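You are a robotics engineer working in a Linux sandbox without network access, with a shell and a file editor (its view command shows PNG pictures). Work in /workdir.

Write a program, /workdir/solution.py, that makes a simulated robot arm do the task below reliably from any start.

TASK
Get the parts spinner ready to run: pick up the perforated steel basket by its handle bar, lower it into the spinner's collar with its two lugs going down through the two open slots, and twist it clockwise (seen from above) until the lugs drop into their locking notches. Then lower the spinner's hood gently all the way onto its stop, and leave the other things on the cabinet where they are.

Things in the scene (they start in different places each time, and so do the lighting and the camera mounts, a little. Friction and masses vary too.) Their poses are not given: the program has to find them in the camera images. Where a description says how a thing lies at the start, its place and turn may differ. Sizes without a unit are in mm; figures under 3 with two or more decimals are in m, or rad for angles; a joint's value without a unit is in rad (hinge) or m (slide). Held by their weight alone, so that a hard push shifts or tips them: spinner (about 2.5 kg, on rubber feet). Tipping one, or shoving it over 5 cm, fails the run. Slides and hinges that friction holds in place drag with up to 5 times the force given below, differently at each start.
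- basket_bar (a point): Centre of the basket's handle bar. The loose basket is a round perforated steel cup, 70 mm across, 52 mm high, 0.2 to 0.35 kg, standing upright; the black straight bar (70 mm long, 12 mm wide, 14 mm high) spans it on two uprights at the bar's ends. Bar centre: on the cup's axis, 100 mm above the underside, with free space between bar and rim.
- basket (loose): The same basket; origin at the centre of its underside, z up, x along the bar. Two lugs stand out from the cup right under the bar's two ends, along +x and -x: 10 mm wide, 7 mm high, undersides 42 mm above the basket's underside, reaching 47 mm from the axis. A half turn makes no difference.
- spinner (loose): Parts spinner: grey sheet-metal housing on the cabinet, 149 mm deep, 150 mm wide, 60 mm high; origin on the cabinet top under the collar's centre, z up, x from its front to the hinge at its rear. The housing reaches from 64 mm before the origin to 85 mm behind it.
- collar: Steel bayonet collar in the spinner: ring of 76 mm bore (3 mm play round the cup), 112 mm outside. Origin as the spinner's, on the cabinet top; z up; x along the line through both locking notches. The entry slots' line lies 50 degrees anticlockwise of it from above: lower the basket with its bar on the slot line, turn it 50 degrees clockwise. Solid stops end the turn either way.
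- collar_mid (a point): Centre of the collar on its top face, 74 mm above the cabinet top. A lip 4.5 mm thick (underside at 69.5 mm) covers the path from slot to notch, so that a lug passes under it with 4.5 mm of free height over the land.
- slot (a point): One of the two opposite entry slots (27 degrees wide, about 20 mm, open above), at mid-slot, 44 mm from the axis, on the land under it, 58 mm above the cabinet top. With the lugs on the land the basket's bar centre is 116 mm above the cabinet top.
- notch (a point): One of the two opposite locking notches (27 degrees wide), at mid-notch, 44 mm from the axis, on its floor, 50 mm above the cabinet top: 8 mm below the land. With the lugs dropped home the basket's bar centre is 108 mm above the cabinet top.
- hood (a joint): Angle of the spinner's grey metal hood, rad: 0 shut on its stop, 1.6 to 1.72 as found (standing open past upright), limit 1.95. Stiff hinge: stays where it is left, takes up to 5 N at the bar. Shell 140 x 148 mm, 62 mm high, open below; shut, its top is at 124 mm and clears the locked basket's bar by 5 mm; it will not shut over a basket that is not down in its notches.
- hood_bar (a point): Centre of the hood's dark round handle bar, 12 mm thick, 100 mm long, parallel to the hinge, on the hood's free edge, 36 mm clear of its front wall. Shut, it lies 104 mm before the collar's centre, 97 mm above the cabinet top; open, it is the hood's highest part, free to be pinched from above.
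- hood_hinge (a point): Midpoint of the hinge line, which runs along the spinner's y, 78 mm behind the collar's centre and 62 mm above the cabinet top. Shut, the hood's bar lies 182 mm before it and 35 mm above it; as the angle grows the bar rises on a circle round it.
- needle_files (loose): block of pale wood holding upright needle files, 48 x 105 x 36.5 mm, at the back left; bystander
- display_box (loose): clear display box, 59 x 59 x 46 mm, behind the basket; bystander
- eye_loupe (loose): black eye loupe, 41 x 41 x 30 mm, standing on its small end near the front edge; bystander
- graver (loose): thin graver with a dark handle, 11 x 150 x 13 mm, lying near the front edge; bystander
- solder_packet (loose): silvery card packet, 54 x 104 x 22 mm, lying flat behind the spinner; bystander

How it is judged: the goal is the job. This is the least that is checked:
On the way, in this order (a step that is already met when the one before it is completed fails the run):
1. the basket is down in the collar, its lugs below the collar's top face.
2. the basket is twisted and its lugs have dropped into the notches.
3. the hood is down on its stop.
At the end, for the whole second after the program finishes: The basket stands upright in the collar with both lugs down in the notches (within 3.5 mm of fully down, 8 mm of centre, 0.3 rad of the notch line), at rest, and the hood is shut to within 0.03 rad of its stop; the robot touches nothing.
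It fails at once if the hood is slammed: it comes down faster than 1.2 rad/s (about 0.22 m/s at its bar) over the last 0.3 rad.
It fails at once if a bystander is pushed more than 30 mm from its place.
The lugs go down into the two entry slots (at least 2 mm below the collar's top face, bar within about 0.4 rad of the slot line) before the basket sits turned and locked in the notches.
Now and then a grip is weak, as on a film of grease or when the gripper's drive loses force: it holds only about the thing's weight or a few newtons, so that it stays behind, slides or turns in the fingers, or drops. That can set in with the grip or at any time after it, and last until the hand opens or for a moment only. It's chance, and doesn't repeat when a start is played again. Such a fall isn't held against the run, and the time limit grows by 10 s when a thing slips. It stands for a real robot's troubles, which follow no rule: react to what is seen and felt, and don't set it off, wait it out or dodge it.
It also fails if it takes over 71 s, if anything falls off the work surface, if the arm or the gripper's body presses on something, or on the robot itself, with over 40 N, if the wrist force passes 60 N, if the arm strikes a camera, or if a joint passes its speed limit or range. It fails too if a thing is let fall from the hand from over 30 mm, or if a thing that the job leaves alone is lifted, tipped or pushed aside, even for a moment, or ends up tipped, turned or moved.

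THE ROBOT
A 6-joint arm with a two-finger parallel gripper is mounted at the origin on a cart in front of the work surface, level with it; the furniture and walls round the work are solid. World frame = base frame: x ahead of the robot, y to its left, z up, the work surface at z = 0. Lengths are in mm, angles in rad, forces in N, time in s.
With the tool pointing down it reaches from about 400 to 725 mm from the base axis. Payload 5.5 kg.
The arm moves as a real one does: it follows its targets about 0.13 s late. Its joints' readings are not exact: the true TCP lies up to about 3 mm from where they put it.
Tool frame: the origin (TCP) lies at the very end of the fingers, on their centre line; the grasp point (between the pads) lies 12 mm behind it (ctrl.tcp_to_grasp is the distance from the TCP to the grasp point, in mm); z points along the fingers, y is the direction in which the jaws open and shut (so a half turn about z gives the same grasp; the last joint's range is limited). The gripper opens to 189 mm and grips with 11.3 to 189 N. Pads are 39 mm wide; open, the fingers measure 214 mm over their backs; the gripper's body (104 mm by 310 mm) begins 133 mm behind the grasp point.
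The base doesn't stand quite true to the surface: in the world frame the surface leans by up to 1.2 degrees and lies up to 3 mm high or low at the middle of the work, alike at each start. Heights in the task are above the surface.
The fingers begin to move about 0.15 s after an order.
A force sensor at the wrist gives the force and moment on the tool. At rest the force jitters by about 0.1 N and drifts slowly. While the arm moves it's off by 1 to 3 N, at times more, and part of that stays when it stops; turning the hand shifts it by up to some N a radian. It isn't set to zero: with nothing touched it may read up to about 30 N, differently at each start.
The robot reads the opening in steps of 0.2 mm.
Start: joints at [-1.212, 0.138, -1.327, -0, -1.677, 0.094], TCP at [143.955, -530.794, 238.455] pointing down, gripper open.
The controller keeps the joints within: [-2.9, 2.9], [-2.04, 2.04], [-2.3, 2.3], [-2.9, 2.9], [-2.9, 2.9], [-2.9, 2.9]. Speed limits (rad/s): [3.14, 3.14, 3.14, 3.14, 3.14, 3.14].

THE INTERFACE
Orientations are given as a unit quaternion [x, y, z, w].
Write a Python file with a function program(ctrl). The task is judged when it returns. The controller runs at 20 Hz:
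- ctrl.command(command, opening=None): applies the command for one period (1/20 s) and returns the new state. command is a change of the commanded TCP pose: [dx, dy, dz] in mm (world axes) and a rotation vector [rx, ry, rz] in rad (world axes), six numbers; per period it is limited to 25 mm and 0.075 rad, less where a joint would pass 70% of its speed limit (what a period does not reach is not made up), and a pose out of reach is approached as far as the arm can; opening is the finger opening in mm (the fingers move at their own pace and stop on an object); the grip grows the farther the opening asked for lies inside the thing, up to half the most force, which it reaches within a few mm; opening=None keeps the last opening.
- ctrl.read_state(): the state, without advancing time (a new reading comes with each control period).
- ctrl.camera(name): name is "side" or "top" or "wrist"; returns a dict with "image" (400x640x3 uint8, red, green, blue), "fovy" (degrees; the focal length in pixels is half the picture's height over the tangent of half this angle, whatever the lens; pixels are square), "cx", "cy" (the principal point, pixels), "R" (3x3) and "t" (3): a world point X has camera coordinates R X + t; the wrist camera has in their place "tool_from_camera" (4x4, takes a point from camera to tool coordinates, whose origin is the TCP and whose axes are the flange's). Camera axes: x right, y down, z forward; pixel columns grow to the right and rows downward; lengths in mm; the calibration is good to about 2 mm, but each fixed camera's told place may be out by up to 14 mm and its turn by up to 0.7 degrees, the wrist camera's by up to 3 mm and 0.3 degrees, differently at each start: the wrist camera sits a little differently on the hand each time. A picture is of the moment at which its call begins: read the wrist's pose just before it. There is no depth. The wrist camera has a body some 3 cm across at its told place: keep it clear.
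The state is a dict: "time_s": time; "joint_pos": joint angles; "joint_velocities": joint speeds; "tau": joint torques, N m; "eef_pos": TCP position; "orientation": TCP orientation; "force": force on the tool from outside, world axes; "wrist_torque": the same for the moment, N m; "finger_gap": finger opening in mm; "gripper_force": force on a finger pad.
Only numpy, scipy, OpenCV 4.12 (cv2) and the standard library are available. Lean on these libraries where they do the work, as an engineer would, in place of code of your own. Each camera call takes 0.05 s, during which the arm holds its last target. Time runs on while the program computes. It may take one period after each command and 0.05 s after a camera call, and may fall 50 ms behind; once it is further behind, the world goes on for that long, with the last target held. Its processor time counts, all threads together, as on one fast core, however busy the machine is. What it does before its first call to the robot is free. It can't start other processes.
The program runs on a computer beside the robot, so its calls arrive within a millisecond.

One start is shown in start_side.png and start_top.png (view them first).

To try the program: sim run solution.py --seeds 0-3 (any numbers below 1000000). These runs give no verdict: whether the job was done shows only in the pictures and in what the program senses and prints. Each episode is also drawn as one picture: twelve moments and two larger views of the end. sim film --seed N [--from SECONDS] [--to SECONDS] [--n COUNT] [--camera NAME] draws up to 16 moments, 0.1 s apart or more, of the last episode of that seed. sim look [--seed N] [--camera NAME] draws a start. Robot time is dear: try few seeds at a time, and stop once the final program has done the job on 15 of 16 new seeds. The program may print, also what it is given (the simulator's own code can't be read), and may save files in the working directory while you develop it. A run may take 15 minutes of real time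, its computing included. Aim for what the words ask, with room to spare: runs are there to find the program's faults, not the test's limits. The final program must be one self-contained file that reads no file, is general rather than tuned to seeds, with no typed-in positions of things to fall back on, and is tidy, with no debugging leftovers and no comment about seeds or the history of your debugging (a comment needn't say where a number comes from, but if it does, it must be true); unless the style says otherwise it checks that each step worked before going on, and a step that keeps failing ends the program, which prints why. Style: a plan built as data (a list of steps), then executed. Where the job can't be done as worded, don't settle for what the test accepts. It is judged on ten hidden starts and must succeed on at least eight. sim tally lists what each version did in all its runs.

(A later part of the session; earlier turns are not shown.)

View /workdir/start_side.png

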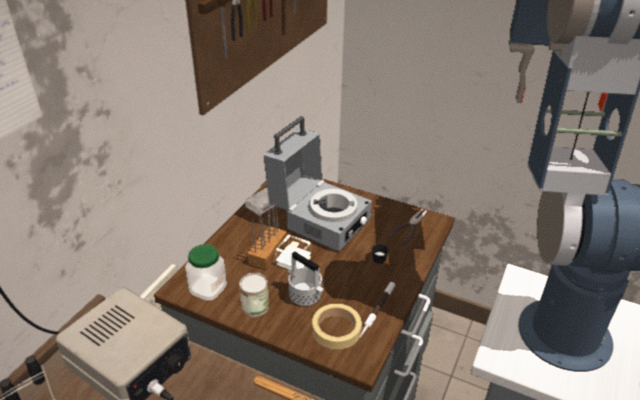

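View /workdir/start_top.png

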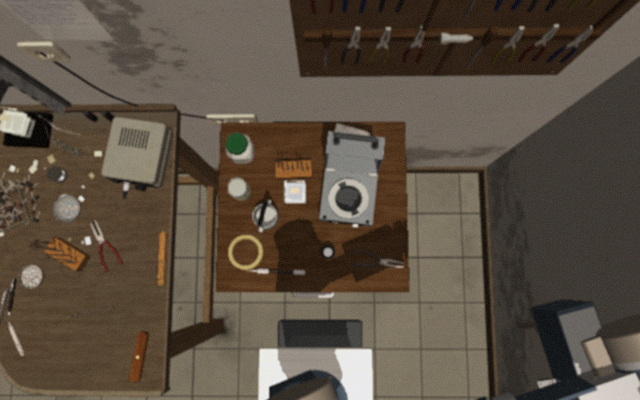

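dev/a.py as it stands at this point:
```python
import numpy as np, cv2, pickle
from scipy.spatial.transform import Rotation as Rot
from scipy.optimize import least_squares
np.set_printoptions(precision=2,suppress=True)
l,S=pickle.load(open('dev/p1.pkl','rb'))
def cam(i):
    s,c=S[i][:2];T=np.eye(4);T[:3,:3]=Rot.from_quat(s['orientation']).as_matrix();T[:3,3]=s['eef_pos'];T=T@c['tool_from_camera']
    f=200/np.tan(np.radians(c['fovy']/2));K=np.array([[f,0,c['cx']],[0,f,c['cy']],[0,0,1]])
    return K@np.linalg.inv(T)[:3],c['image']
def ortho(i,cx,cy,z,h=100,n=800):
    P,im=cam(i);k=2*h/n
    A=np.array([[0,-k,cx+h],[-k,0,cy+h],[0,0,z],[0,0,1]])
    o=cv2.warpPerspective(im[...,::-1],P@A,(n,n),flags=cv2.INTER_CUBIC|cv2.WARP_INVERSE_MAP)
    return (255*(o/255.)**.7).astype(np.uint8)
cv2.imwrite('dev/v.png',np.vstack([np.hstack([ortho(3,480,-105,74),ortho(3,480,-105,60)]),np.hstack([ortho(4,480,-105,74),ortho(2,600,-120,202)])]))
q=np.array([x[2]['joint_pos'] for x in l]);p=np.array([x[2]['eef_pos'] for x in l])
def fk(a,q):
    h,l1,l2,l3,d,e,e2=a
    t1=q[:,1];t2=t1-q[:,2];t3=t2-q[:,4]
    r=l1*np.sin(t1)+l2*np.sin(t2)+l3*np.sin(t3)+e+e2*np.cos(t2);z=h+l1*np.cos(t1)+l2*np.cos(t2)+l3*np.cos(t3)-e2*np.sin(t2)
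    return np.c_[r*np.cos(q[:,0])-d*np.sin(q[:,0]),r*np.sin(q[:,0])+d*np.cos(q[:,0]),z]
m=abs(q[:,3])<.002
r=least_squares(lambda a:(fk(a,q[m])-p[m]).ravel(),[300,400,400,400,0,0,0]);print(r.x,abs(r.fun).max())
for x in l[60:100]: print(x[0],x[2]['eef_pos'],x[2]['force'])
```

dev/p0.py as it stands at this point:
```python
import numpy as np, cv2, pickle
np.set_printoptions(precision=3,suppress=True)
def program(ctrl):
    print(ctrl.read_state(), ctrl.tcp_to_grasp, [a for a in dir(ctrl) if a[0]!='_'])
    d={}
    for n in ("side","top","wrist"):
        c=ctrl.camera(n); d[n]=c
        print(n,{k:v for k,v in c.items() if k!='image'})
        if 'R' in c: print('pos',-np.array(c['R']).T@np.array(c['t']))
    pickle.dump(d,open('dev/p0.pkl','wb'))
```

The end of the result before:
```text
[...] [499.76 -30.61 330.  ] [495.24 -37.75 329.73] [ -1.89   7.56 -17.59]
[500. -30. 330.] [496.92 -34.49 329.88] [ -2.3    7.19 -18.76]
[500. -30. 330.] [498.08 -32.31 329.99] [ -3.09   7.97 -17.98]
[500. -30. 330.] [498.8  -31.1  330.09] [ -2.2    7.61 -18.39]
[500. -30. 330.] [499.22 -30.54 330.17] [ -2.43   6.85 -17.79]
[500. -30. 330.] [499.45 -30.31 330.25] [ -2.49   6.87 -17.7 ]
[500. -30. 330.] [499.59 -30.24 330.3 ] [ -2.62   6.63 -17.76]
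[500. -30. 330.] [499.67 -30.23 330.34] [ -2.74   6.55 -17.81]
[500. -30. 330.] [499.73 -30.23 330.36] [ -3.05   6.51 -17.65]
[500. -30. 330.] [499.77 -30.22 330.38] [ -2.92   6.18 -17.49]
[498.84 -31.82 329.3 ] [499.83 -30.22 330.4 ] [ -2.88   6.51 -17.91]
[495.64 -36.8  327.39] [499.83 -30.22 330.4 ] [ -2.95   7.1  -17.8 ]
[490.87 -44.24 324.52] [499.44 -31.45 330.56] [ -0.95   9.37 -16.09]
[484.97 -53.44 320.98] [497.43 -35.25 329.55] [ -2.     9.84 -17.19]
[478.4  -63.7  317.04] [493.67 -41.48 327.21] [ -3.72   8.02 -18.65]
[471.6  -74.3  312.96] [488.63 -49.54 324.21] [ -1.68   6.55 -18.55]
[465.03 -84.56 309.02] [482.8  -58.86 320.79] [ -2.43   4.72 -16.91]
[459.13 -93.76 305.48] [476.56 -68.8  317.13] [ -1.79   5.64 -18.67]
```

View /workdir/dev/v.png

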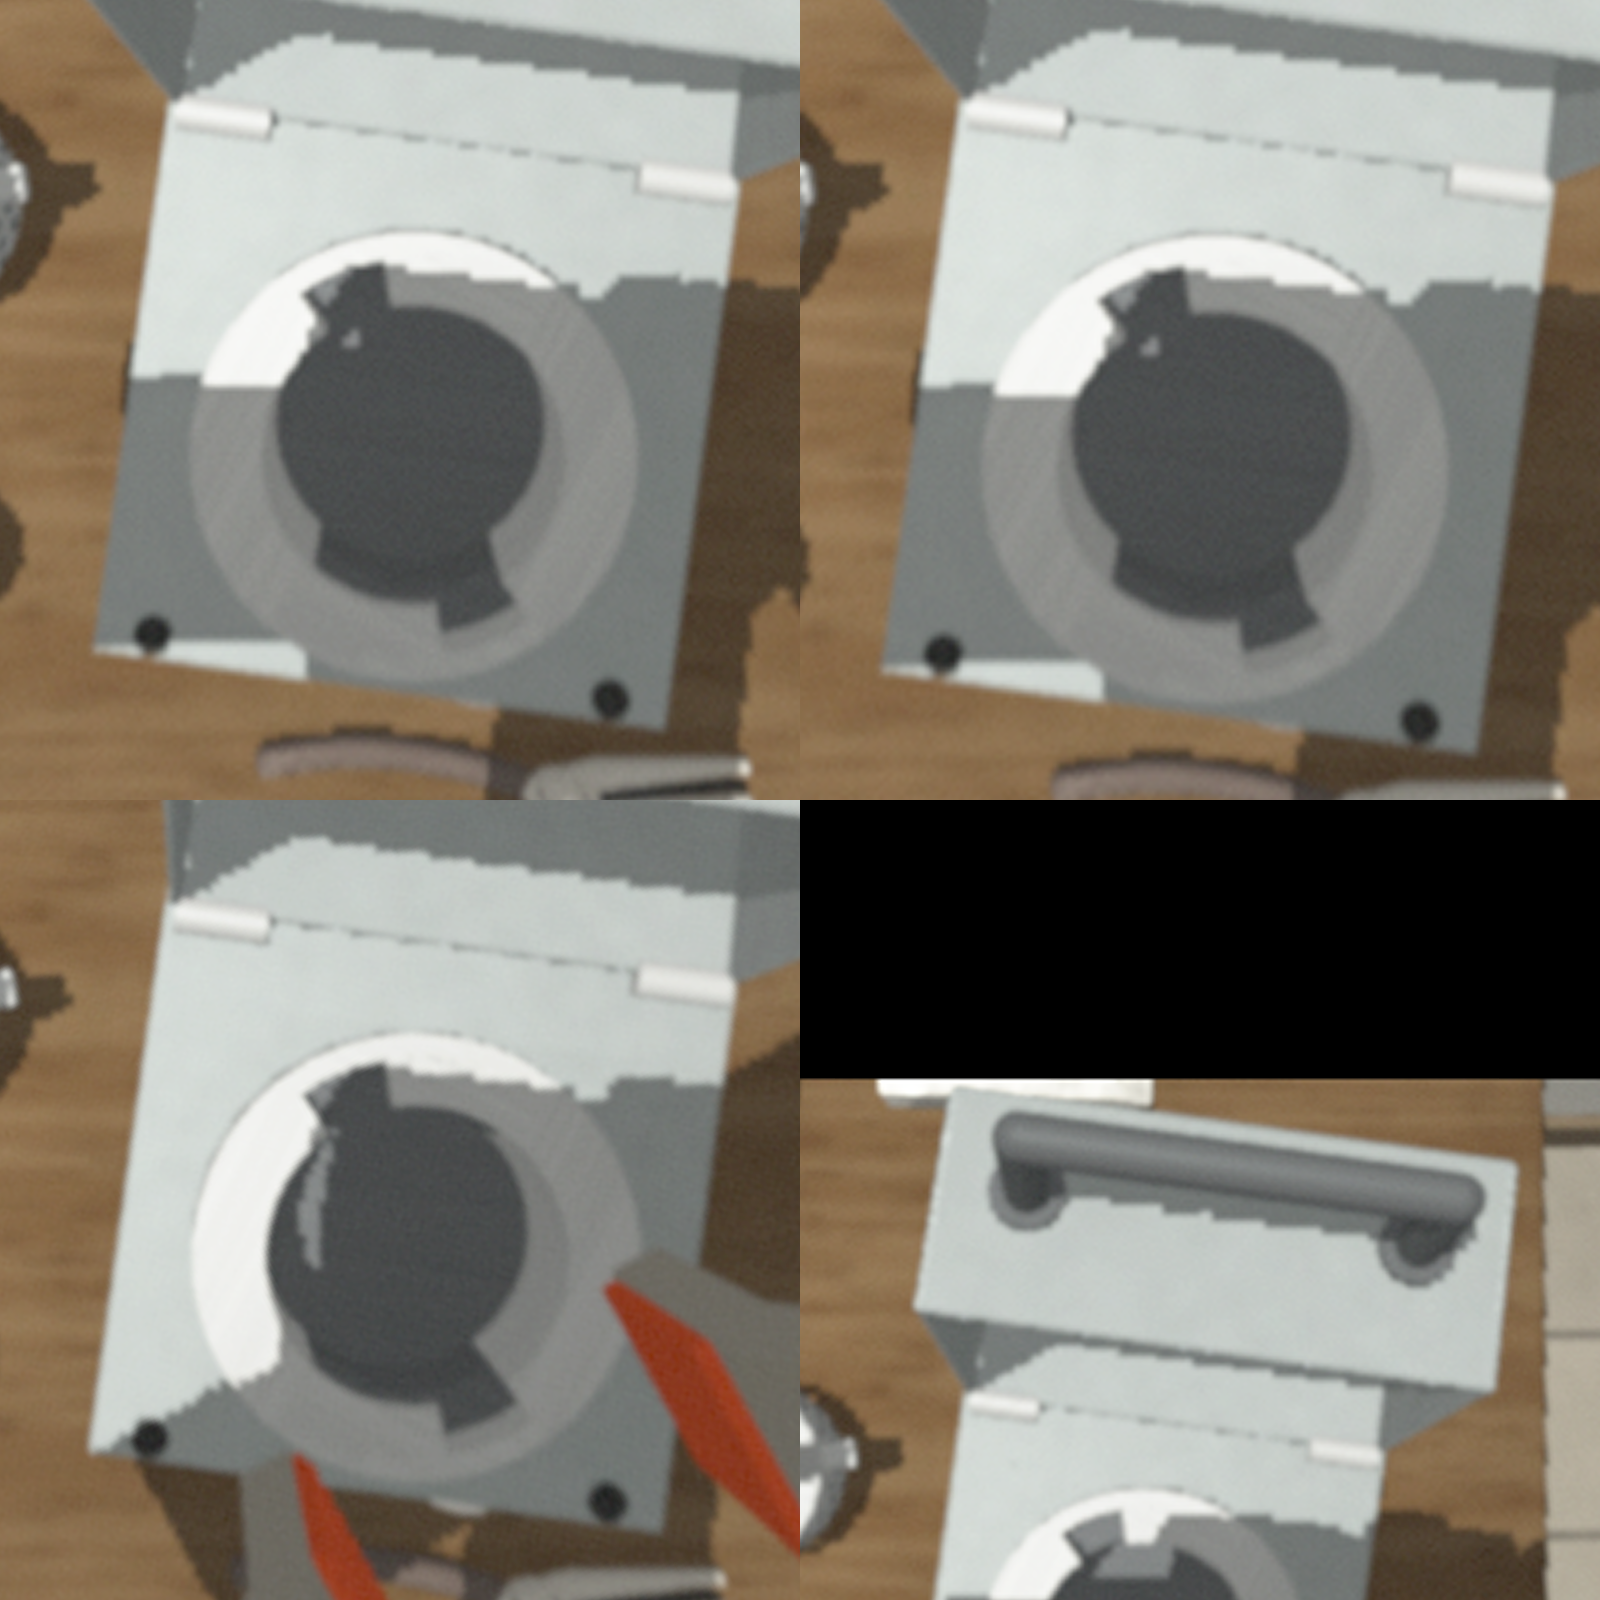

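```bash
cd /workdir; cat > dev/vis.py <<'E'
from collections import namedtuple
from itertools import product

import cv2
import numpy as np
from scipy.optimize import least_squares
from scipy.spatial.transform import Rotation

cv2.setNumThreads(1)

# ---------------------------------------------------------------- geometry (mm, rad)

BAR_Z = 100.0                   # basket bar above the basket's underside
LUG_Z = 42.0                    # lug undersides above the basket's underside
COLLAR_TOP, LAND_Z, NOTCH_Z = 74.0, 58.0, 50.0
TWIST = np.radians(50)
HINGE = np.array([78.0, 0.0, 62.0])           # in the spinner's frame
HOOD_BAR = np.array([-182.0, 0.0, 35.0])      # from the hinge, hood shut


def pose(position=(0, 0, 0), rotvec=(0, 0, 0)):
    T = np.eye(4)
    T[:3, :3] = cv2.Rodrigues(np.array(rotvec, float))[0]
    T[:3, 3] = position
    return T


def turn_y(angle):
    return pose(rotvec=(0, angle, 0))


def turn_z(angle):
    return pose(rotvec=(0, 0, angle))


def apply(T, points):
    return np.asarray(points) @ T[:3, :3].T + T[:3, 3]


def rotvec_of(T):
    return Rotation.from_matrix(T[:3, :3]).as_rotvec()


def yaw_of(T):
    return np.arctan2(T[1, 0], T[0, 0])


def tilt_of(T):
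    return np.arccos(np.clip(T[2, 2], -1, 1))


def wrap_half(angle):
    """The angle modulo a half turn, in [-pi/2, pi/2)."""
    return (angle + np.pi / 2) % np.pi - np.pi / 2


def box(x, y, z):
    return np.array(list(product(x, y, z)), float)


def arc(radius, z, start=0.0, stop=2 * np.pi, count=41):
    a = np.linspace(start, stop, count)
    return np.c_[radius * np.cos(a), radius * np.sin(a), np.full(count, z)]


def rod(a, b, radius):
    """Points whose convex hull is a round-ended rod from a to b."""
    ball = np.vstack([arc(radius * np.cos(e), radius * np.sin(e), count=13)
                      for e in np.linspace(-1.57, 1.57, 7)])
    return np.vstack([ball + a, ball + b])


# ---------------------------------------------------------------- what the things look like
# A Shape is a union of convex parts. Its outline in a picture is a step in brightness
# ("dark" or "bright" inside) or from grey metal to the wooden cabinet top ("metal").
# Parts listed under `behind` hide that outline.

Shape = namedtuple("Shape", "parts look behind", defaults=[()])

SLOT_HALF = np.radians(13.5)
BASKET_BAR = np.vstack([box((-35, 35), (-4, 4), (95, 105)), box((-33, 33), (-6, 6), (95, 105)),
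                        box((-33, 33), (-4, 4), (93, 107))])
CUP = np.vstack([arc(35, 1), arc(35, 52)])
LUGS = [box((34 * s, 47 * s), (-5, 5), (42, 49)) for s in (1, -1)]
UPRIGHTS = [box((31 * s, 35 * s), (-5, 5), (52, 93)) for s in (1, -1)]
BASKET = [Shape([BASKET_BAR], "dark"),
          Shape([CUP] + LUGS, "metal", [BASKET_BAR] + UPRIGHTS)]
SEATED_BASKET = [Shape([BASKET_BAR], "dark")]

SLOTS = [np.vstack([arc(r, COLLAR_TOP, a - SLOT_HALF, a + SLOT_HALF, 4) for r in (34, 50)])
         for a in (0, np.pi)]
RING = Shape([arc(56, COLLAR_TOP)], "bright")
COLLAR = [RING, Shape([arc(38, COLLAR_TOP)] + SLOTS, "dark")]       # x along the slot line

HOUSING = [Shape([box((-64, 85), (-75, 75), (4, 60))], "metal", [box((70, 150), (-85, 85), (0, 210))]),
           Shape([arc(4.5, 62, count=9) + (-56, y, 0) for y in (-60, 60)], "dark")]

HOOD_SHELL = box((-140, 0), (-74, 74), (0, 62))                     # origin on the hinge
HOOD_ROD = rod(HOOD_BAR - (0, 50, 0), HOOD_BAR + (0, 50, 0), 6)
HOOD_POSTS = [rod((-182, y, 35), (-140, y, 35), 7) for y in (-50, 50)]
HOOD = [Shape([HOOD_ROD], "edge", HOOD_POSTS),
        Shape([HOOD_SHELL], "metal", [HOOD_ROD] + HOOD_POSTS)]


# ---------------------------------------------------------------- pictures

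Outline = namedtuple("Outline", "points normals looks")


def unit_gradient(plane, noise):
    g = np.dstack([cv2.Sobel(plane, cv2.CV_32F, 1, 0, scale=1 / 8),
                   cv2.Sobel(plane, cv2.CV_32F, 0, 1, scale=1 / 8)])
    return g / np.sqrt(g[..., :1] ** 2 + g[..., 1:] ** 2 + noise ** 2)


class View:
    """One picture, with the camera's pose and the pixels that the hand hides."""

    def __init__(self, shot, tool=None, gap=None):
        focal = shot["image"].shape[0] / 2 / np.tan(np.radians(shot["fovy"]) / 2)
        self.K = np.array([[focal, 0, shot["cx"]], [0, focal, shot["cy"]], [0, 0, 1]])
        self.rgb = cv2.GaussianBlur(shot["image"].astype(np.float32), (0, 0), 0.7)
        self.free = np.zeros(self.rgb.shape[:2], np.uint8)
        self.free[4:-4, 4:-4] = 1
        self.tool = tool
        if tool is None:
            self.told = np.linalg.inv(np.vstack([np.c_[shot["R"], shot["t"]], (0, 0, 0, 1)]))
        else:
            self.told = tool @ shot["tool_from_camera"]
        self.mount(np.zeros(6))
        if tool is not None:
            for part in hand_parts(gap):
                hull = cv2.convexHull(self.project(apply(tool, part)).astype(np.int32))
                cv2.fillConvexPoly(self.free, hull, 0)
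            self.free = cv2.erode(self.free, np.ones((11, 11), np.uint8))
        log = cv2.log(self.rgb + 12)
        light = unit_gradient(log[..., 1], 0.03) * self.free[..., None]
        warmth = unit_gradient(log[..., 0] - log[..., 2], 0.04) * self.free[..., None]
        self.outward = {"dark": light, "bright": -light, "metal": warmth, "edge": light}

    def matrix(self, error):
        """Projection matrix, given the error of the camera's told place and turn."""
        return self.K @ np.linalg.inv(self.told @ pose(error[:3], error[3:]))[:3]

    def mount(self, error):
        self.P = self.matrix(error)

    def project(self, points, P=None):
        h = apply(self.P if P is None else P, points)
        return h[:, :2] / h[:, 2:]

    def outline(self, shapes, T, spacing=4.0, hidden_by=()):
        """Samples of the visible outline of a thing at pose T, about `spacing` pixels apart."""
        def hull(world):
            pixels = self.project(world).astype(np.float32)
            order = cv2.convexHull(pixels, returnPoints=False)[:, 0]
            return order, pixels[order]

        points, normals, looks = [], [], []
        for shape in shapes:
            hulls = [hull(apply(T, part)) for part in shape.parts]
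            covers = [hull(apply(T, part))[1] for part in shape.behind]
            covers += [hull(part)[1] for part in hidden_by]
            for i, (order, corners) in enumerate(hulls):
                vertices = shape.parts[i][order]
                sides = np.roll(corners, -1, 0) - corners
                lengths = np.linalg.norm(sides, axis=1)
                ends = np.cumsum(lengths)
                along = np.arange(spacing / 2, ends[-1], spacing)
                k = np.searchsorted(ends, along)
                share = (1 - (ends[k] - along) / lengths[k])[:, None]
                local = vertices[k] * (1 - share) + np.roll(vertices, -1, 0)[k] * share
                normal = sides[k][:, ::-1] * (1, -1) / lengths[k, None]
                pixels = self.project(apply(T, local))
                keep = sample(self.free, pixels) > 0
                for cover in covers + [h[1] for j, h in enumerate(hulls) if j != i]:
                    keep &= ~inside(cover, pixels, 1.5)
                points.append(local[keep])
                normals.append(normal[keep])
                looks += [shape.look] * keep.sum()
        return Outline(np.vstack(points), np.vstack(normals), np.array(looks, str))

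    def agreement(self, outline, pixels):
        """How well the picture's edges agree with the outline, from -1 to 1. pixels: (n, m, 2)."""
        out = np.zeros(pixels.shape[:2], np.float32)
        for look in set(outline.looks):
            mine = outline.looks == look
            g = sample(self.outward[look], pixels[mine])
            n = outline.normals[mine].astype(np.float32)
            dot = g[..., 0] * n[:, :1] + g[..., 1] * n[:, 1:]
            out[mine] = abs(dot) if look == "edge" else dot
        return out

    def score(self, shapes, T, hidden_by=()):
        outline = self.outline(shapes, T, hidden_by=hidden_by)
        if len(outline.points) < 8:
            return 0.0
        return self.agreement(outline, self.project(apply(T, outline.points))[:, None]).mean()

    def search(self, shapes, poses, reach, step, spacing=4.0):
        """Slide each of the poses over a level grid; return the best (score, pose)."""
        dx, dy = np.meshgrid(*[np.arange(-r, r + step / 2, step) for r in np.broadcast_to(reach, 2)])
        shifts = np.c_[dx.ravel(), dy.ravel()]
        slide = (shifts @ self.P[:, :2].T).astype(np.float32)
        best = (-1.0, poses[0])
        for T in poses:
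            outline = self.outline(shapes, T, spacing)
            if len(outline.points) < 8:
                continue
            h = apply(self.P, apply(T, outline.points)).astype(np.float32)[:, None] + slide
            scores = self.agreement(outline, h[..., :2] / h[..., 2:]).mean(0)
            if scores.max() > best[0]:
                best = (scores.max(), pose((*shifts[scores.argmax()], 0)) @ T)
        return best

    def edges(self, shapes, T, reach, hidden_by=()):
        """Outline samples that have a matching edge within `reach` pixels, and where it lies."""
        outline = self.outline(shapes, T, 3.0, hidden_by)
        if len(outline.points) == 0:
            return outline.points, outline.normals, outline.normals
        offsets = np.arange(-reach - 1, reach + 1.1, 0.5)
        pixels = self.project(apply(T, outline.points))
        lines = pixels[:, None] + offsets[:, None] * outline.normals[:, None]
        profile = sample(self.rgb, lines)
        step = np.linalg.norm(profile[:, 2:] - profile[:, :-2], axis=2)
        before, here, after = step[:, :-2], step[:, 1:-1], step[:, 2:]
        peak = (here >= before) & (here > after) & (here > 3)
        merit = peak * self.agreement(outline, lines[:, 2:-2])
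        weight = np.exp(-0.5 * (offsets[2:-2] / reach) ** 2)
        rows, k = np.arange(len(pixels)), np.argmax(merit * weight, axis=1)
        a, b, c = before[rows, k], here[rows, k], after[rows, k]
        offset = offsets[2:-2][k] + 0.25 * (c - a) / np.maximum(2 * b - a - c, 1e-6)
        found = merit[rows, k] > 0.5
        where = pixels + offset[:, None] * outline.normals
        return outline.points[found], outline.normals[found], where[found]


def sample(image, pixels):
    grid = np.ascontiguousarray(pixels, np.float32)
    if grid.ndim == 2:
        return cv2.remap(image, grid[None], None, cv2.INTER_LINEAR)[0]
    return cv2.remap(image, grid, None, cv2.INTER_LINEAR)


def inside(corners, pixels, margin):
    """Which pixels lie within `margin` of a convex polygon."""
    sides = np.roll(corners, -1, 0) - corners
    normals = sides[:, ::-1] * (1, -1) / np.maximum(np.linalg.norm(sides, axis=1), 1e-6)[:, None]
    return (pixels @ normals.T - (corners * normals).sum(1)).max(1) < margin


def hand_parts(gap):
    """Convex parts that enclose the hand, in the tool's frame."""
    parts = [box((-52, 52), (-155, 155), (-200, -145))]
    for s in (1, -1):
        inner = s * gap / 2
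        parts.append(np.vstack([box((-20, 20), (inner, inner + 13 * s), (0,)),
                                box((-21, 21), (inner, inner + 26 * s), (-60, -120))]))
        parts.append(box((-36, 36), (inner - 50 * s, inner + 70 * s), (-150, -122)))
    return parts
E
cat > dev/draw.py <<'E'
import cv2,numpy as np
from vis import *
def draw(view,items,centre=None,h=90,size=600):
    """items: (shapes,T)"""
    if centre is None: centre=view.project(apply(items[0][1],[[0,0,60]]))[0]
    k=size/(2*h);A=np.array([[k,0,size/2-k*centre[0]],[0,k,size/2-k*centre[1]]])
    im=(255*(view.rgb[...,::-1]/255)**.7*(0.6+0.4*view.free[...,None])).astype(np.uint8)
    im=cv2.warpAffine(im,A,(size,size),flags=cv2.INTER_CUBIC)
    for sh,T in items:
        o=view.outline(sh,T,3.0)
        if len(o.points)==0: continue
        for p,l in zip(view.project(apply(T,o.points)),o.looks):
            q=A@[*p,1];cv2.circle(im,(int(q[0]+.5),int(q[1]+.5)),1,{'dark':(0,0,255),'bright':(255,0,0),'metal':(0,255,0),'edge':(0,255,255)}[l],-1)
    return im
def sheet(ims,n,path):
    ims=list(ims)
    while len(ims)%n: ims.append(ims[0]*0)
    cv2.imwrite(path,np.vstack([np.hstack(ims[i:i+n]) for i in range(0,len(ims),n)]))
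E
for s in $(seq 15 42); do sim look --seed $s --camera top >/dev/null; done
cat > dev/t1.py <<'E'
import sys,pickle,time;sys.path.insert(0,'dev')
from draw import *
np.set_printoptions(precision=1,suppress=True)
c=pickle.load(open('dev/p0.pkl','rb'))['top'];ims=[];out=[]
for i in [1,2,3]+list(range(5,45)):
    c['image']=cv2.imread(f'pics/look_{i}.png')[...,::-1].copy()
    t=time.process_time();v=View(c)
    s0,T=v.search([Shape([arc(56,74)],'bright'),Shape([arc(38,74)],'dark')],[pose((560,0,0))],(220,300),4)
    s1,C=v.search(COLLAR,[T@turn_z(a) for a in np.arange(-1.57,1.57,.1)],9,1.5,2)
    s2,H=v.search(HOUSING,[pose(C[:3,3],(0,0,a)) for a in np.arange(-.8,.8,.03)],2,2,2)
    s3,B=v.search(BASKET,[pose((560,0,0),(0,0,a)) for a in np.arange(-1.57,1.57,.2)],(220,300),4,3)
    print(i,np.round([s0,s1,s2,s3],2).tolist(),C[:2,3],np.degrees([yaw_of(H),yaw_of(C)-yaw_of(H)]),B[:2,3],np.degrees([yaw_of(B)]),round(time.process_time()-t,2))
    out.append((H,yaw_of(C),B))
    ims.append(draw(v,[(COLLAR,C),(HOUSING,H),(BASKET,B)],(325,205),75,270))
sheet(ims,7,'dev/v.png');pickle.dump(out,open('dev/layouts.pkl','wb'))
E
python3 dev/t1.py
```

View /workdir/dev/v.png

```text
1 [0.8399999737739563, 0.8999999761581421, 0.8899999856948853, 0.8600000143051147] [ 474.5 -106.5] [-8.  26.9] [536.  44.] [-78.5] 0.85
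2 [0.8999999761581421, 0.9200000166893005, 0.8999999761581421, 0.8799999952316284] [572.  -94.5] [ 9.2 26.9] [496.  36.] [47.6] 0.72
3 [0.8600000143051147, 0.9100000262260437, 0.8999999761581421, 0.8600000143051147] [ 565.5 -108. ] [-6.3 30.9] [524. 104.] [-32.7] 0.74
5 [0.8399999737739563, 0.8799999952316284, 0.9100000262260437, 0.8999999761581421] [ 573.5 -145.5] [ 2.3 28.1] [552.  44.] [-32.7] 0.73
6 [0.6899999976158142, 0.5400000214576721, 0.07999999821186066, 0.9100000262260437] [408. 215.] [ 45.3 -14.9] [552. 112.] [-44.1] 0.74
7 [0.9300000071525574, 0.9399999976158142, 0.8999999761581421, 0.8999999761581421] [ 501.5 -104. ] [-2.9 27.5] [528. 104.] [47.6] 0.76
8 [0.8799999952316284, 0.9100000262260437, 0.8899999856948853, 0.8999999761581421] [ 501.5 -128. ] [-2.9 27.5] [620.  76.] [13.2] 0.98
9 [0.8399999737739563, 0.8700000047683716, 0.8799999952316284, 0.8999999761581421] [508.  -94.5] [-2.9 27.5] [516.  64.] [24.6] 0.78
10 [0.8999999761581421, 0.9399999976158142, 0.8799999952316284, 0.9100000262260437] [ 493.5 -144. ] [ 5.7 30.4] [596.  32.] [70.5] 0.93
11 [0.9100000262260437, 0.9300000071525574, 0.9100000262260437, 0.8700000047683716] [580.  -97.5] [ 4.  32.1] [496.  44.] [-44.1] 1.17
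12 [0.8999999761581421, 0.9300000071525574, 0.8999999761581421, 0.8999999761581421] [565.5 -68. ] [-4.6 29.2] [560.  84.] [-32.7] 1.07
13 [0.9200000166893005, 0.9399999976158142, 0.9100000262260437, 0.8899999856948853] [506.5 -88. ] [-8.  26.9] [544.  84.] [36.1] 1.08
14 [0.8500000238418579, 0.8700000047683716, 0.8899999856948853, 0.8899999856948853] [ 561.5 -128. ] [-8.  26.9] [536.  72.] [-78.5] 1.09
15 [0.9300000071525574, 0.9399999976158142, 0.8999999761581421, 0.8799999952316284] [ 584.  -158.5] [-2.9 33.2] [596. 104.] [-44.1] 1.02
16 [0.9100000262260437, 0.9300000071525574, 0.8999999761581421, 0.8999999761581421] [ 561.5 -104. ] [ 7.4 28.6] [464.  72.] [-9.7] 0.84
17 [0.8899999856948853, 0.9200000166893005, 0.8799999952316284, 0.8999999761581421] [578.5 -70.5] [-6.3 30.9] [552. 120.] [-90.] 0.74
18 [0.8899999856948853, 0.9200000166893005, 0.8899999856948853, 0.8899999856948853] [580. -64.] [ 7.4 28.6] [516.  96.] [-44.1] 0.76
19 [0.8399999737739563, 0.8899999856948853, 0.8799999952316284, 0.8999999761581421] [ 614.5 -122.5] [-1.1 31.5] [520.  28.] [-90.] 0.78
20 [0.9100000262260437, 0.9300000071525574, 0.9200000166893005, 0.8899999856948853] [ 564. -112.] [-6.3 30.9] [556.  76.] [47.6] 0.71
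21 [0.9200000166893005, 0.949999988079071, 0.8999999761581421, 0.9200000166893005] [517.5 -97.5] [-6.3 30.9] [516. 136.] [-32.7] 0.72
22 [0.9100000262260437, 0.9300000071525574, 0.8899999856948853, 0.8799999952316284] [ 492.  -150.5] [ 2.3 28.1] [500.  40.] [24.6] 0.71
23 [0.8799999952316284, 0.8999999761581421, 0.8799999952316284, 0.8700000047683716] [ 450.5 -102.5] [-8.  26.9] [564.  76.] [59.] 0.77
24 [0.8700000047683716, 0.8899999856948853, 0.8999999761581421, 0.8799999952316284] [ 560.  -161.5] [ 2.3 28.1] [564.  16.] [81.9] 0.74
25 [0.9399999976158142, 0.949999988079071, 0.8999999761581421, 0.9200000166893005] [561.5 -85.5] [-8.  26.9] [620.  60.] [-90.] 0.88
26 [0.9100000262260437, 0.9300000071525574, 0.8100000023841858, 0.8899999856948853] [ 592. -180.] [ 0.6 29.8] [476.  20.] [-55.6] 0.78
27 [0.8199999928474426, 0.8799999952316284, 0.8999999761581421, 0.8899999856948853] [ 550.5 -134.5] [-8.  26.9] [564. 136.] [-78.5] 0.84
28 [0.8999999761581421, 0.9399999976158142, 0.9100000262260437, 0.8500000238418579] [550.5 -94.5] [ 4.  32.1] [492.  76.] [36.1] 0.78
29 [0.9200000166893005, 0.9399999976158142, 0.8999999761581421, 0.9100000262260437] [ 549.5 -122.5] [-4.6 29.2] [504.  32.] [-9.7] 0.85
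30 [0.9200000166893005, 0.949999988079071, 0.8899999856948853, 0.8500000238418579] [ 594.5 -121. ] [-6.3 30.9] [512.  80.] [13.2] 0.76
31 [0.949999988079071, 0.9599999785423279, 0.8899999856948853, 0.8700000047683716] [ 480. -104.] [-8.  26.9] [424.  88.] [70.5] 0.84
32 [0.9200000166893005, 0.949999988079071, 0.8999999761581421, 0.8700000047683716] [542.5 -93. ] [ 0.6 29.8] [552. 152.] [1.7] 0.81
33 [0.8199999928474426, 0.8399999737739563, 0.6399999856948853, 0.7799999713897705] [ 517.5 -156. ] [-1.1 31.5] [508. 108.] [24.6] 0.75
34 [0.8100000023841858, 0.8399999737739563, 0.8999999761581421, 0.9100000262260437] [ 520.  -145.5] [-2.9 27.5] [544. 156.] [-55.6] 0.83
35 [0.8299999833106995, 0.8899999856948853, 0.9100000262260437, 0.8999999761581421] [533.  -98.5] [-4.6 29.2] [460. 112.] [-44.1] 1.02
36 [0.9300000071525574, 0.9399999976158142, 0.8799999952316284, 0.8700000047683716] [ 592. -112.] [ 4.  32.1] [480. 104.] [-90.] 0.94
37 [0.7900000214576721, 0.8600000143051147, 0.9100000262260437, 0.8899999856948853] [ 525.5 -142.5] [ 7.4 28.6] [532.  48.] [70.5] 0.72
38 [0.8799999952316284, 0.9300000071525574, 0.8899999856948853, 0.8899999856948853] [ 538.5 -114.5] [-1.1 31.5] [488. 104.] [-32.7] 0.72
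39 [0.7099999785423279, 0.7799999713897705, 0.8899999856948853, 0.9100000262260437] [ 528.  -101.5] [ 2.3 28.1] [576.  56.] [-78.5] 0.84
40 [0.800000011920929, 0.8500000238418579, 0.8799999952316284, 0.8899999856948853] [ 493.5 -150.5] [ 2.3 28.1] [440. 124.] [-9.7] 0.77
41 [0.8899999856948853, 0.9300000071525574, 0.9100000262260437, 0.8899999856948853] [ 569.5 -160. ] [ 4.  32.1] [596.  32.] [36.1] 0.78
42 [0.9300000071525574, 0.9399999976158142, 0.8799999952316284, 0.8799999952316284] [ 576. -104.] [-9.7 28.6] [636.  96.] [70.5] 0.76
43 [0.8999999761581421, 0.9399999976158142, 0.9100000262260437, 0.8899999856948853] [ 513.5 -113.5] [ 5.7 30.4] [516. 112.] [1.7] 0.77
44 [0.8500000238418579, 0.8999999761581421, 0.8999999761581421, 0.8600000143051147] [585.5 -97.5] [ 2.3 28.1] [568. 116.] [59.] 0.77
```

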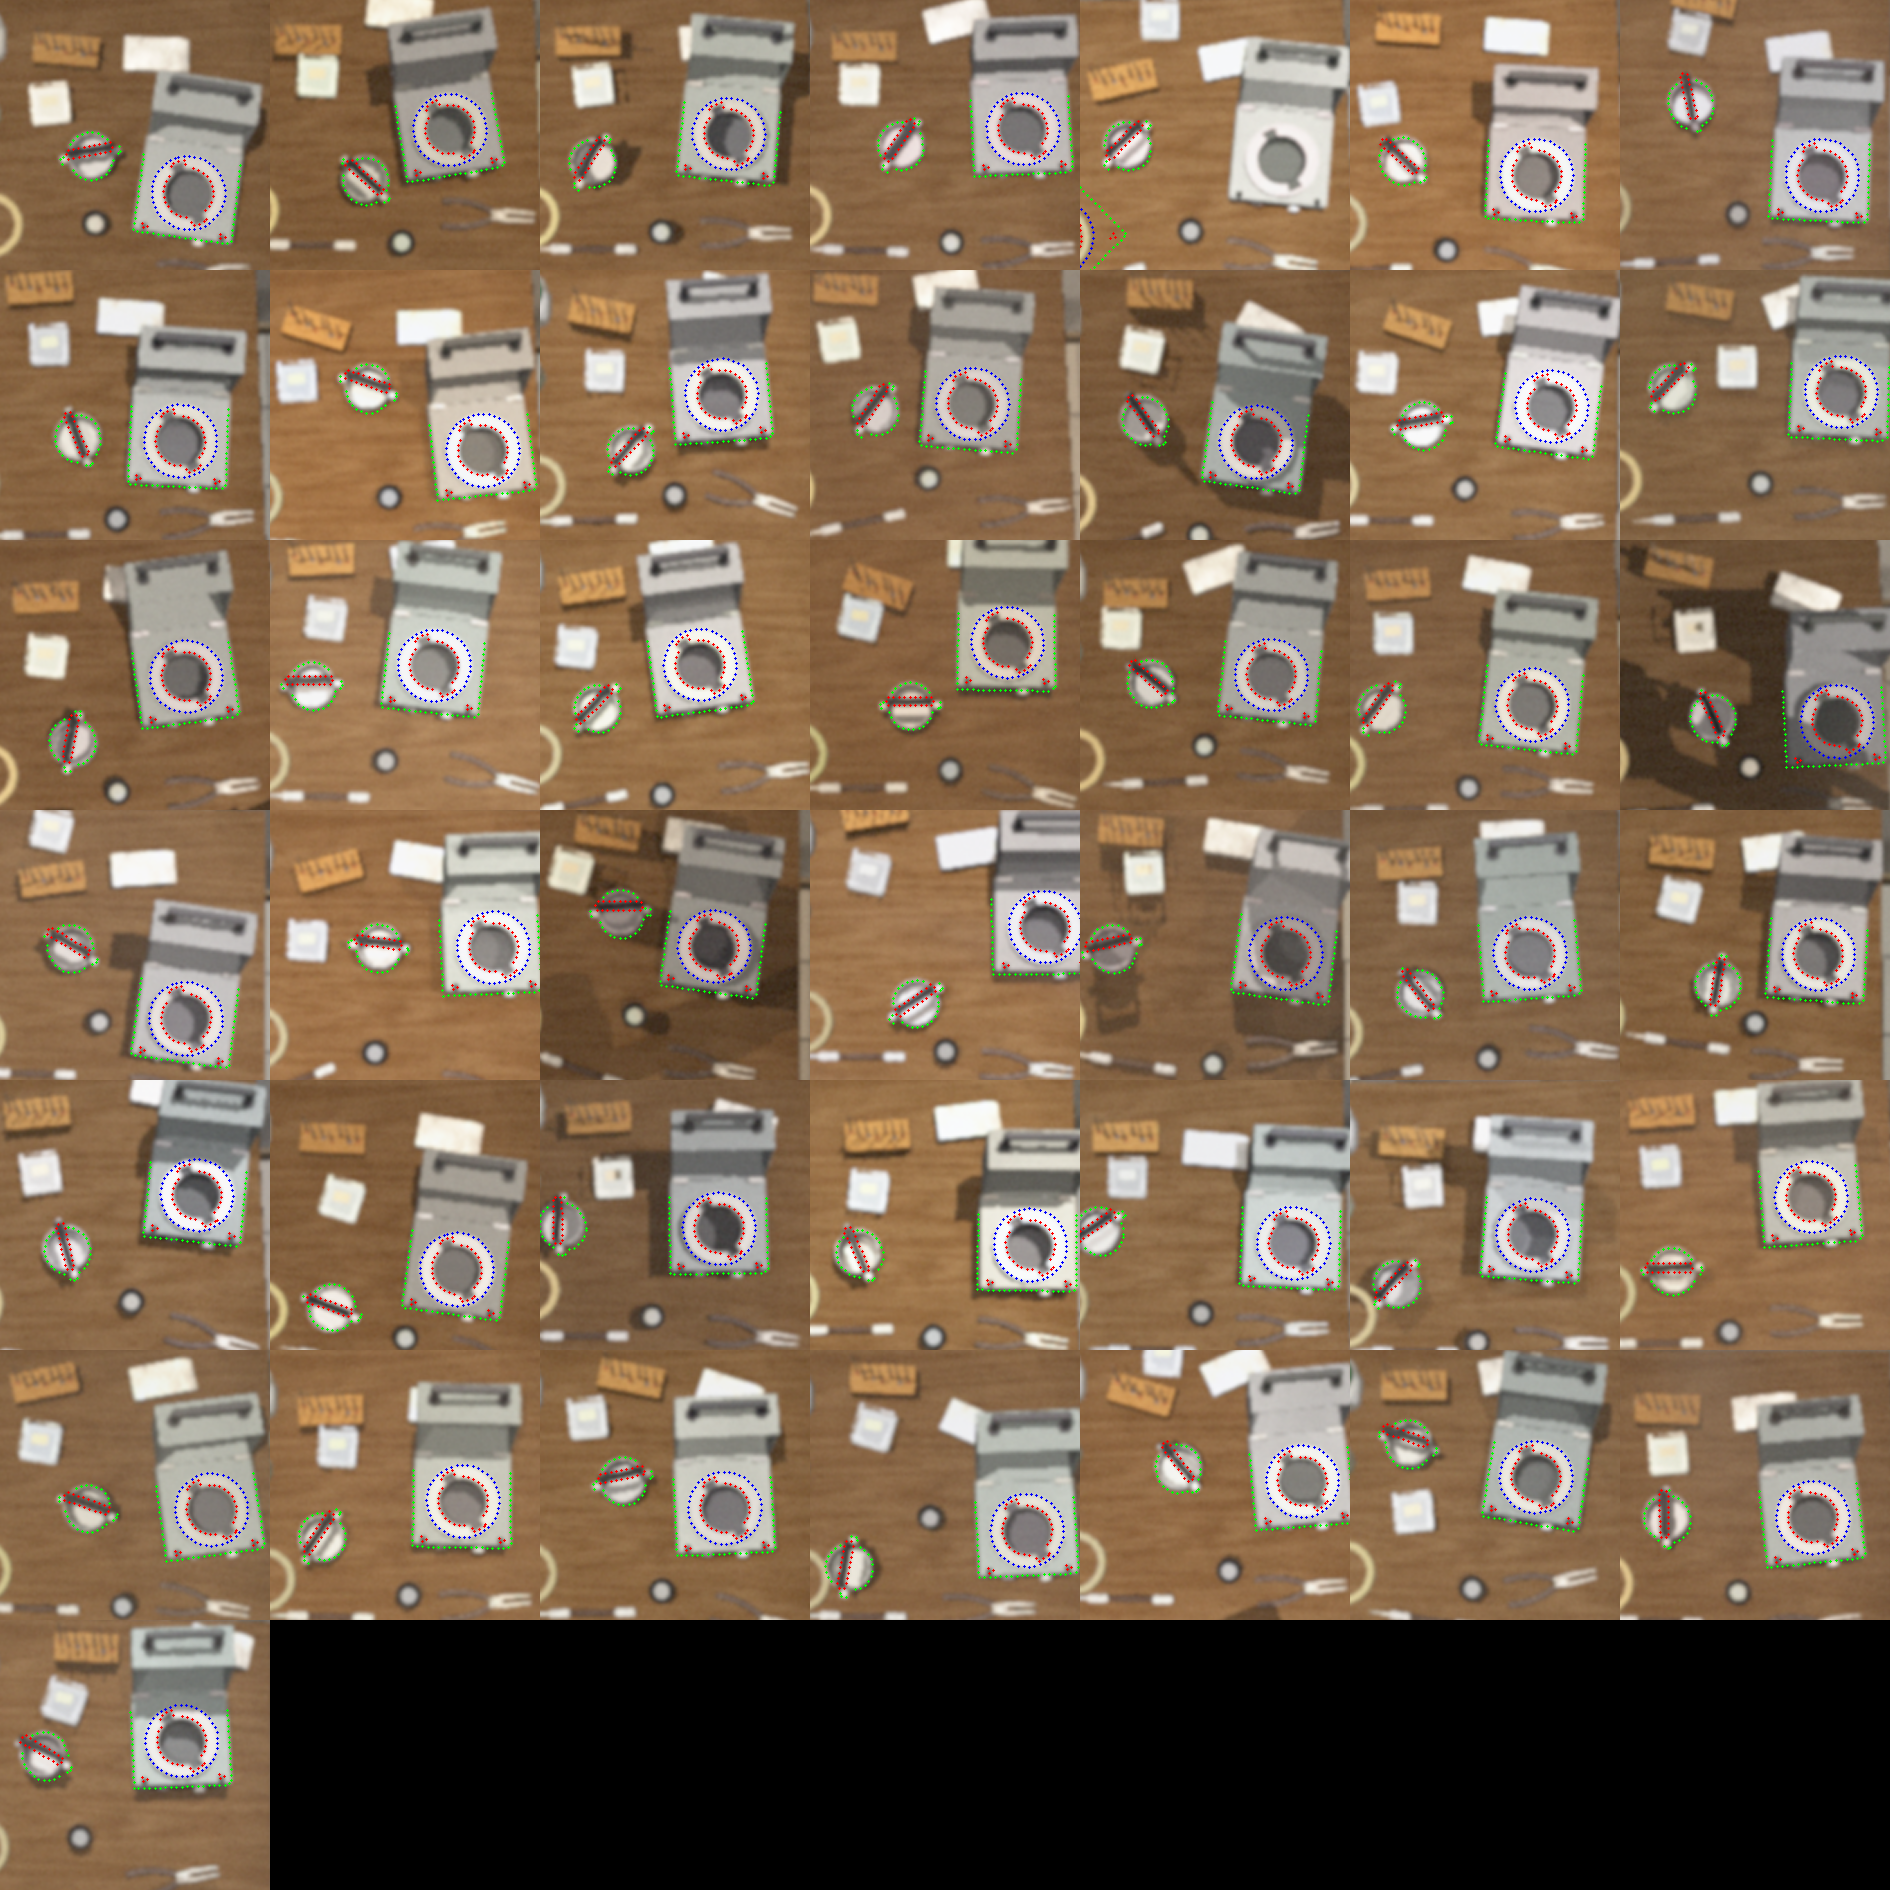

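```bash
cd /workdir; cat > dev/t2.py <<'E'
import sys,pickle,time;sys.path.insert(0,'dev')
from draw import *
l,S=pickle.load(open('dev/p1.pkl','rb'))
def tool(s): return pose(s['eef_pos'],Rotation.from_quat(s['orientation']).as_rotvec())
ims=[]
for i,cam in ((3,2),(4,2),(6,2),(7,2),(4,1),(7,1)):
    T=tool(S[i][0]);v=View(S[i][cam]) if cam==2 else View(S[i][1],T,S[i][0]['finger_gap'])
    c=v.project(apply(T,[[0,0,-130]]))[0] if cam==2 else (320,260)
    h=100 if cam==2 else 160
    im=draw(v,[],c,h,640) if cam==2 else cv2.warpAffine(S[i][1]['image'][...,::-1],np.array([[2.,0,320-640],[0,2,320-520]]),(640,640));k=320/h
    def ln(a,b,col):
        p=(v.project(apply(T,[a,b]))-c)*k+320;cv2.line(im,tuple(p[0].astype(int)),tuple(p[1].astype(int)),col,1)
    for x,z,col in ((52,-145,(0,0,255)),(33,-165,(0,255,0))):
        q=[(x,155,z),(x,-155,z),(-x,-155,z),(-x,155,z)]
        for j in range(4): ln(q[j],q[j-1],col)
    g=S[i][0]['finger_gap']/2
    for s in (1,-1):
        q=[(19.5,s*g,0),(-19.5,s*g,0),(-19.5,s*g,-36),(19.5,s*g,-36)]
        for j in range(4): ln(q[j],q[j-1],(255,255,0))
    ims.append(im)
sheet(ims,3,'dev/v.png')
E
python3 dev/t2.py
```

View /workdir/dev/v.png

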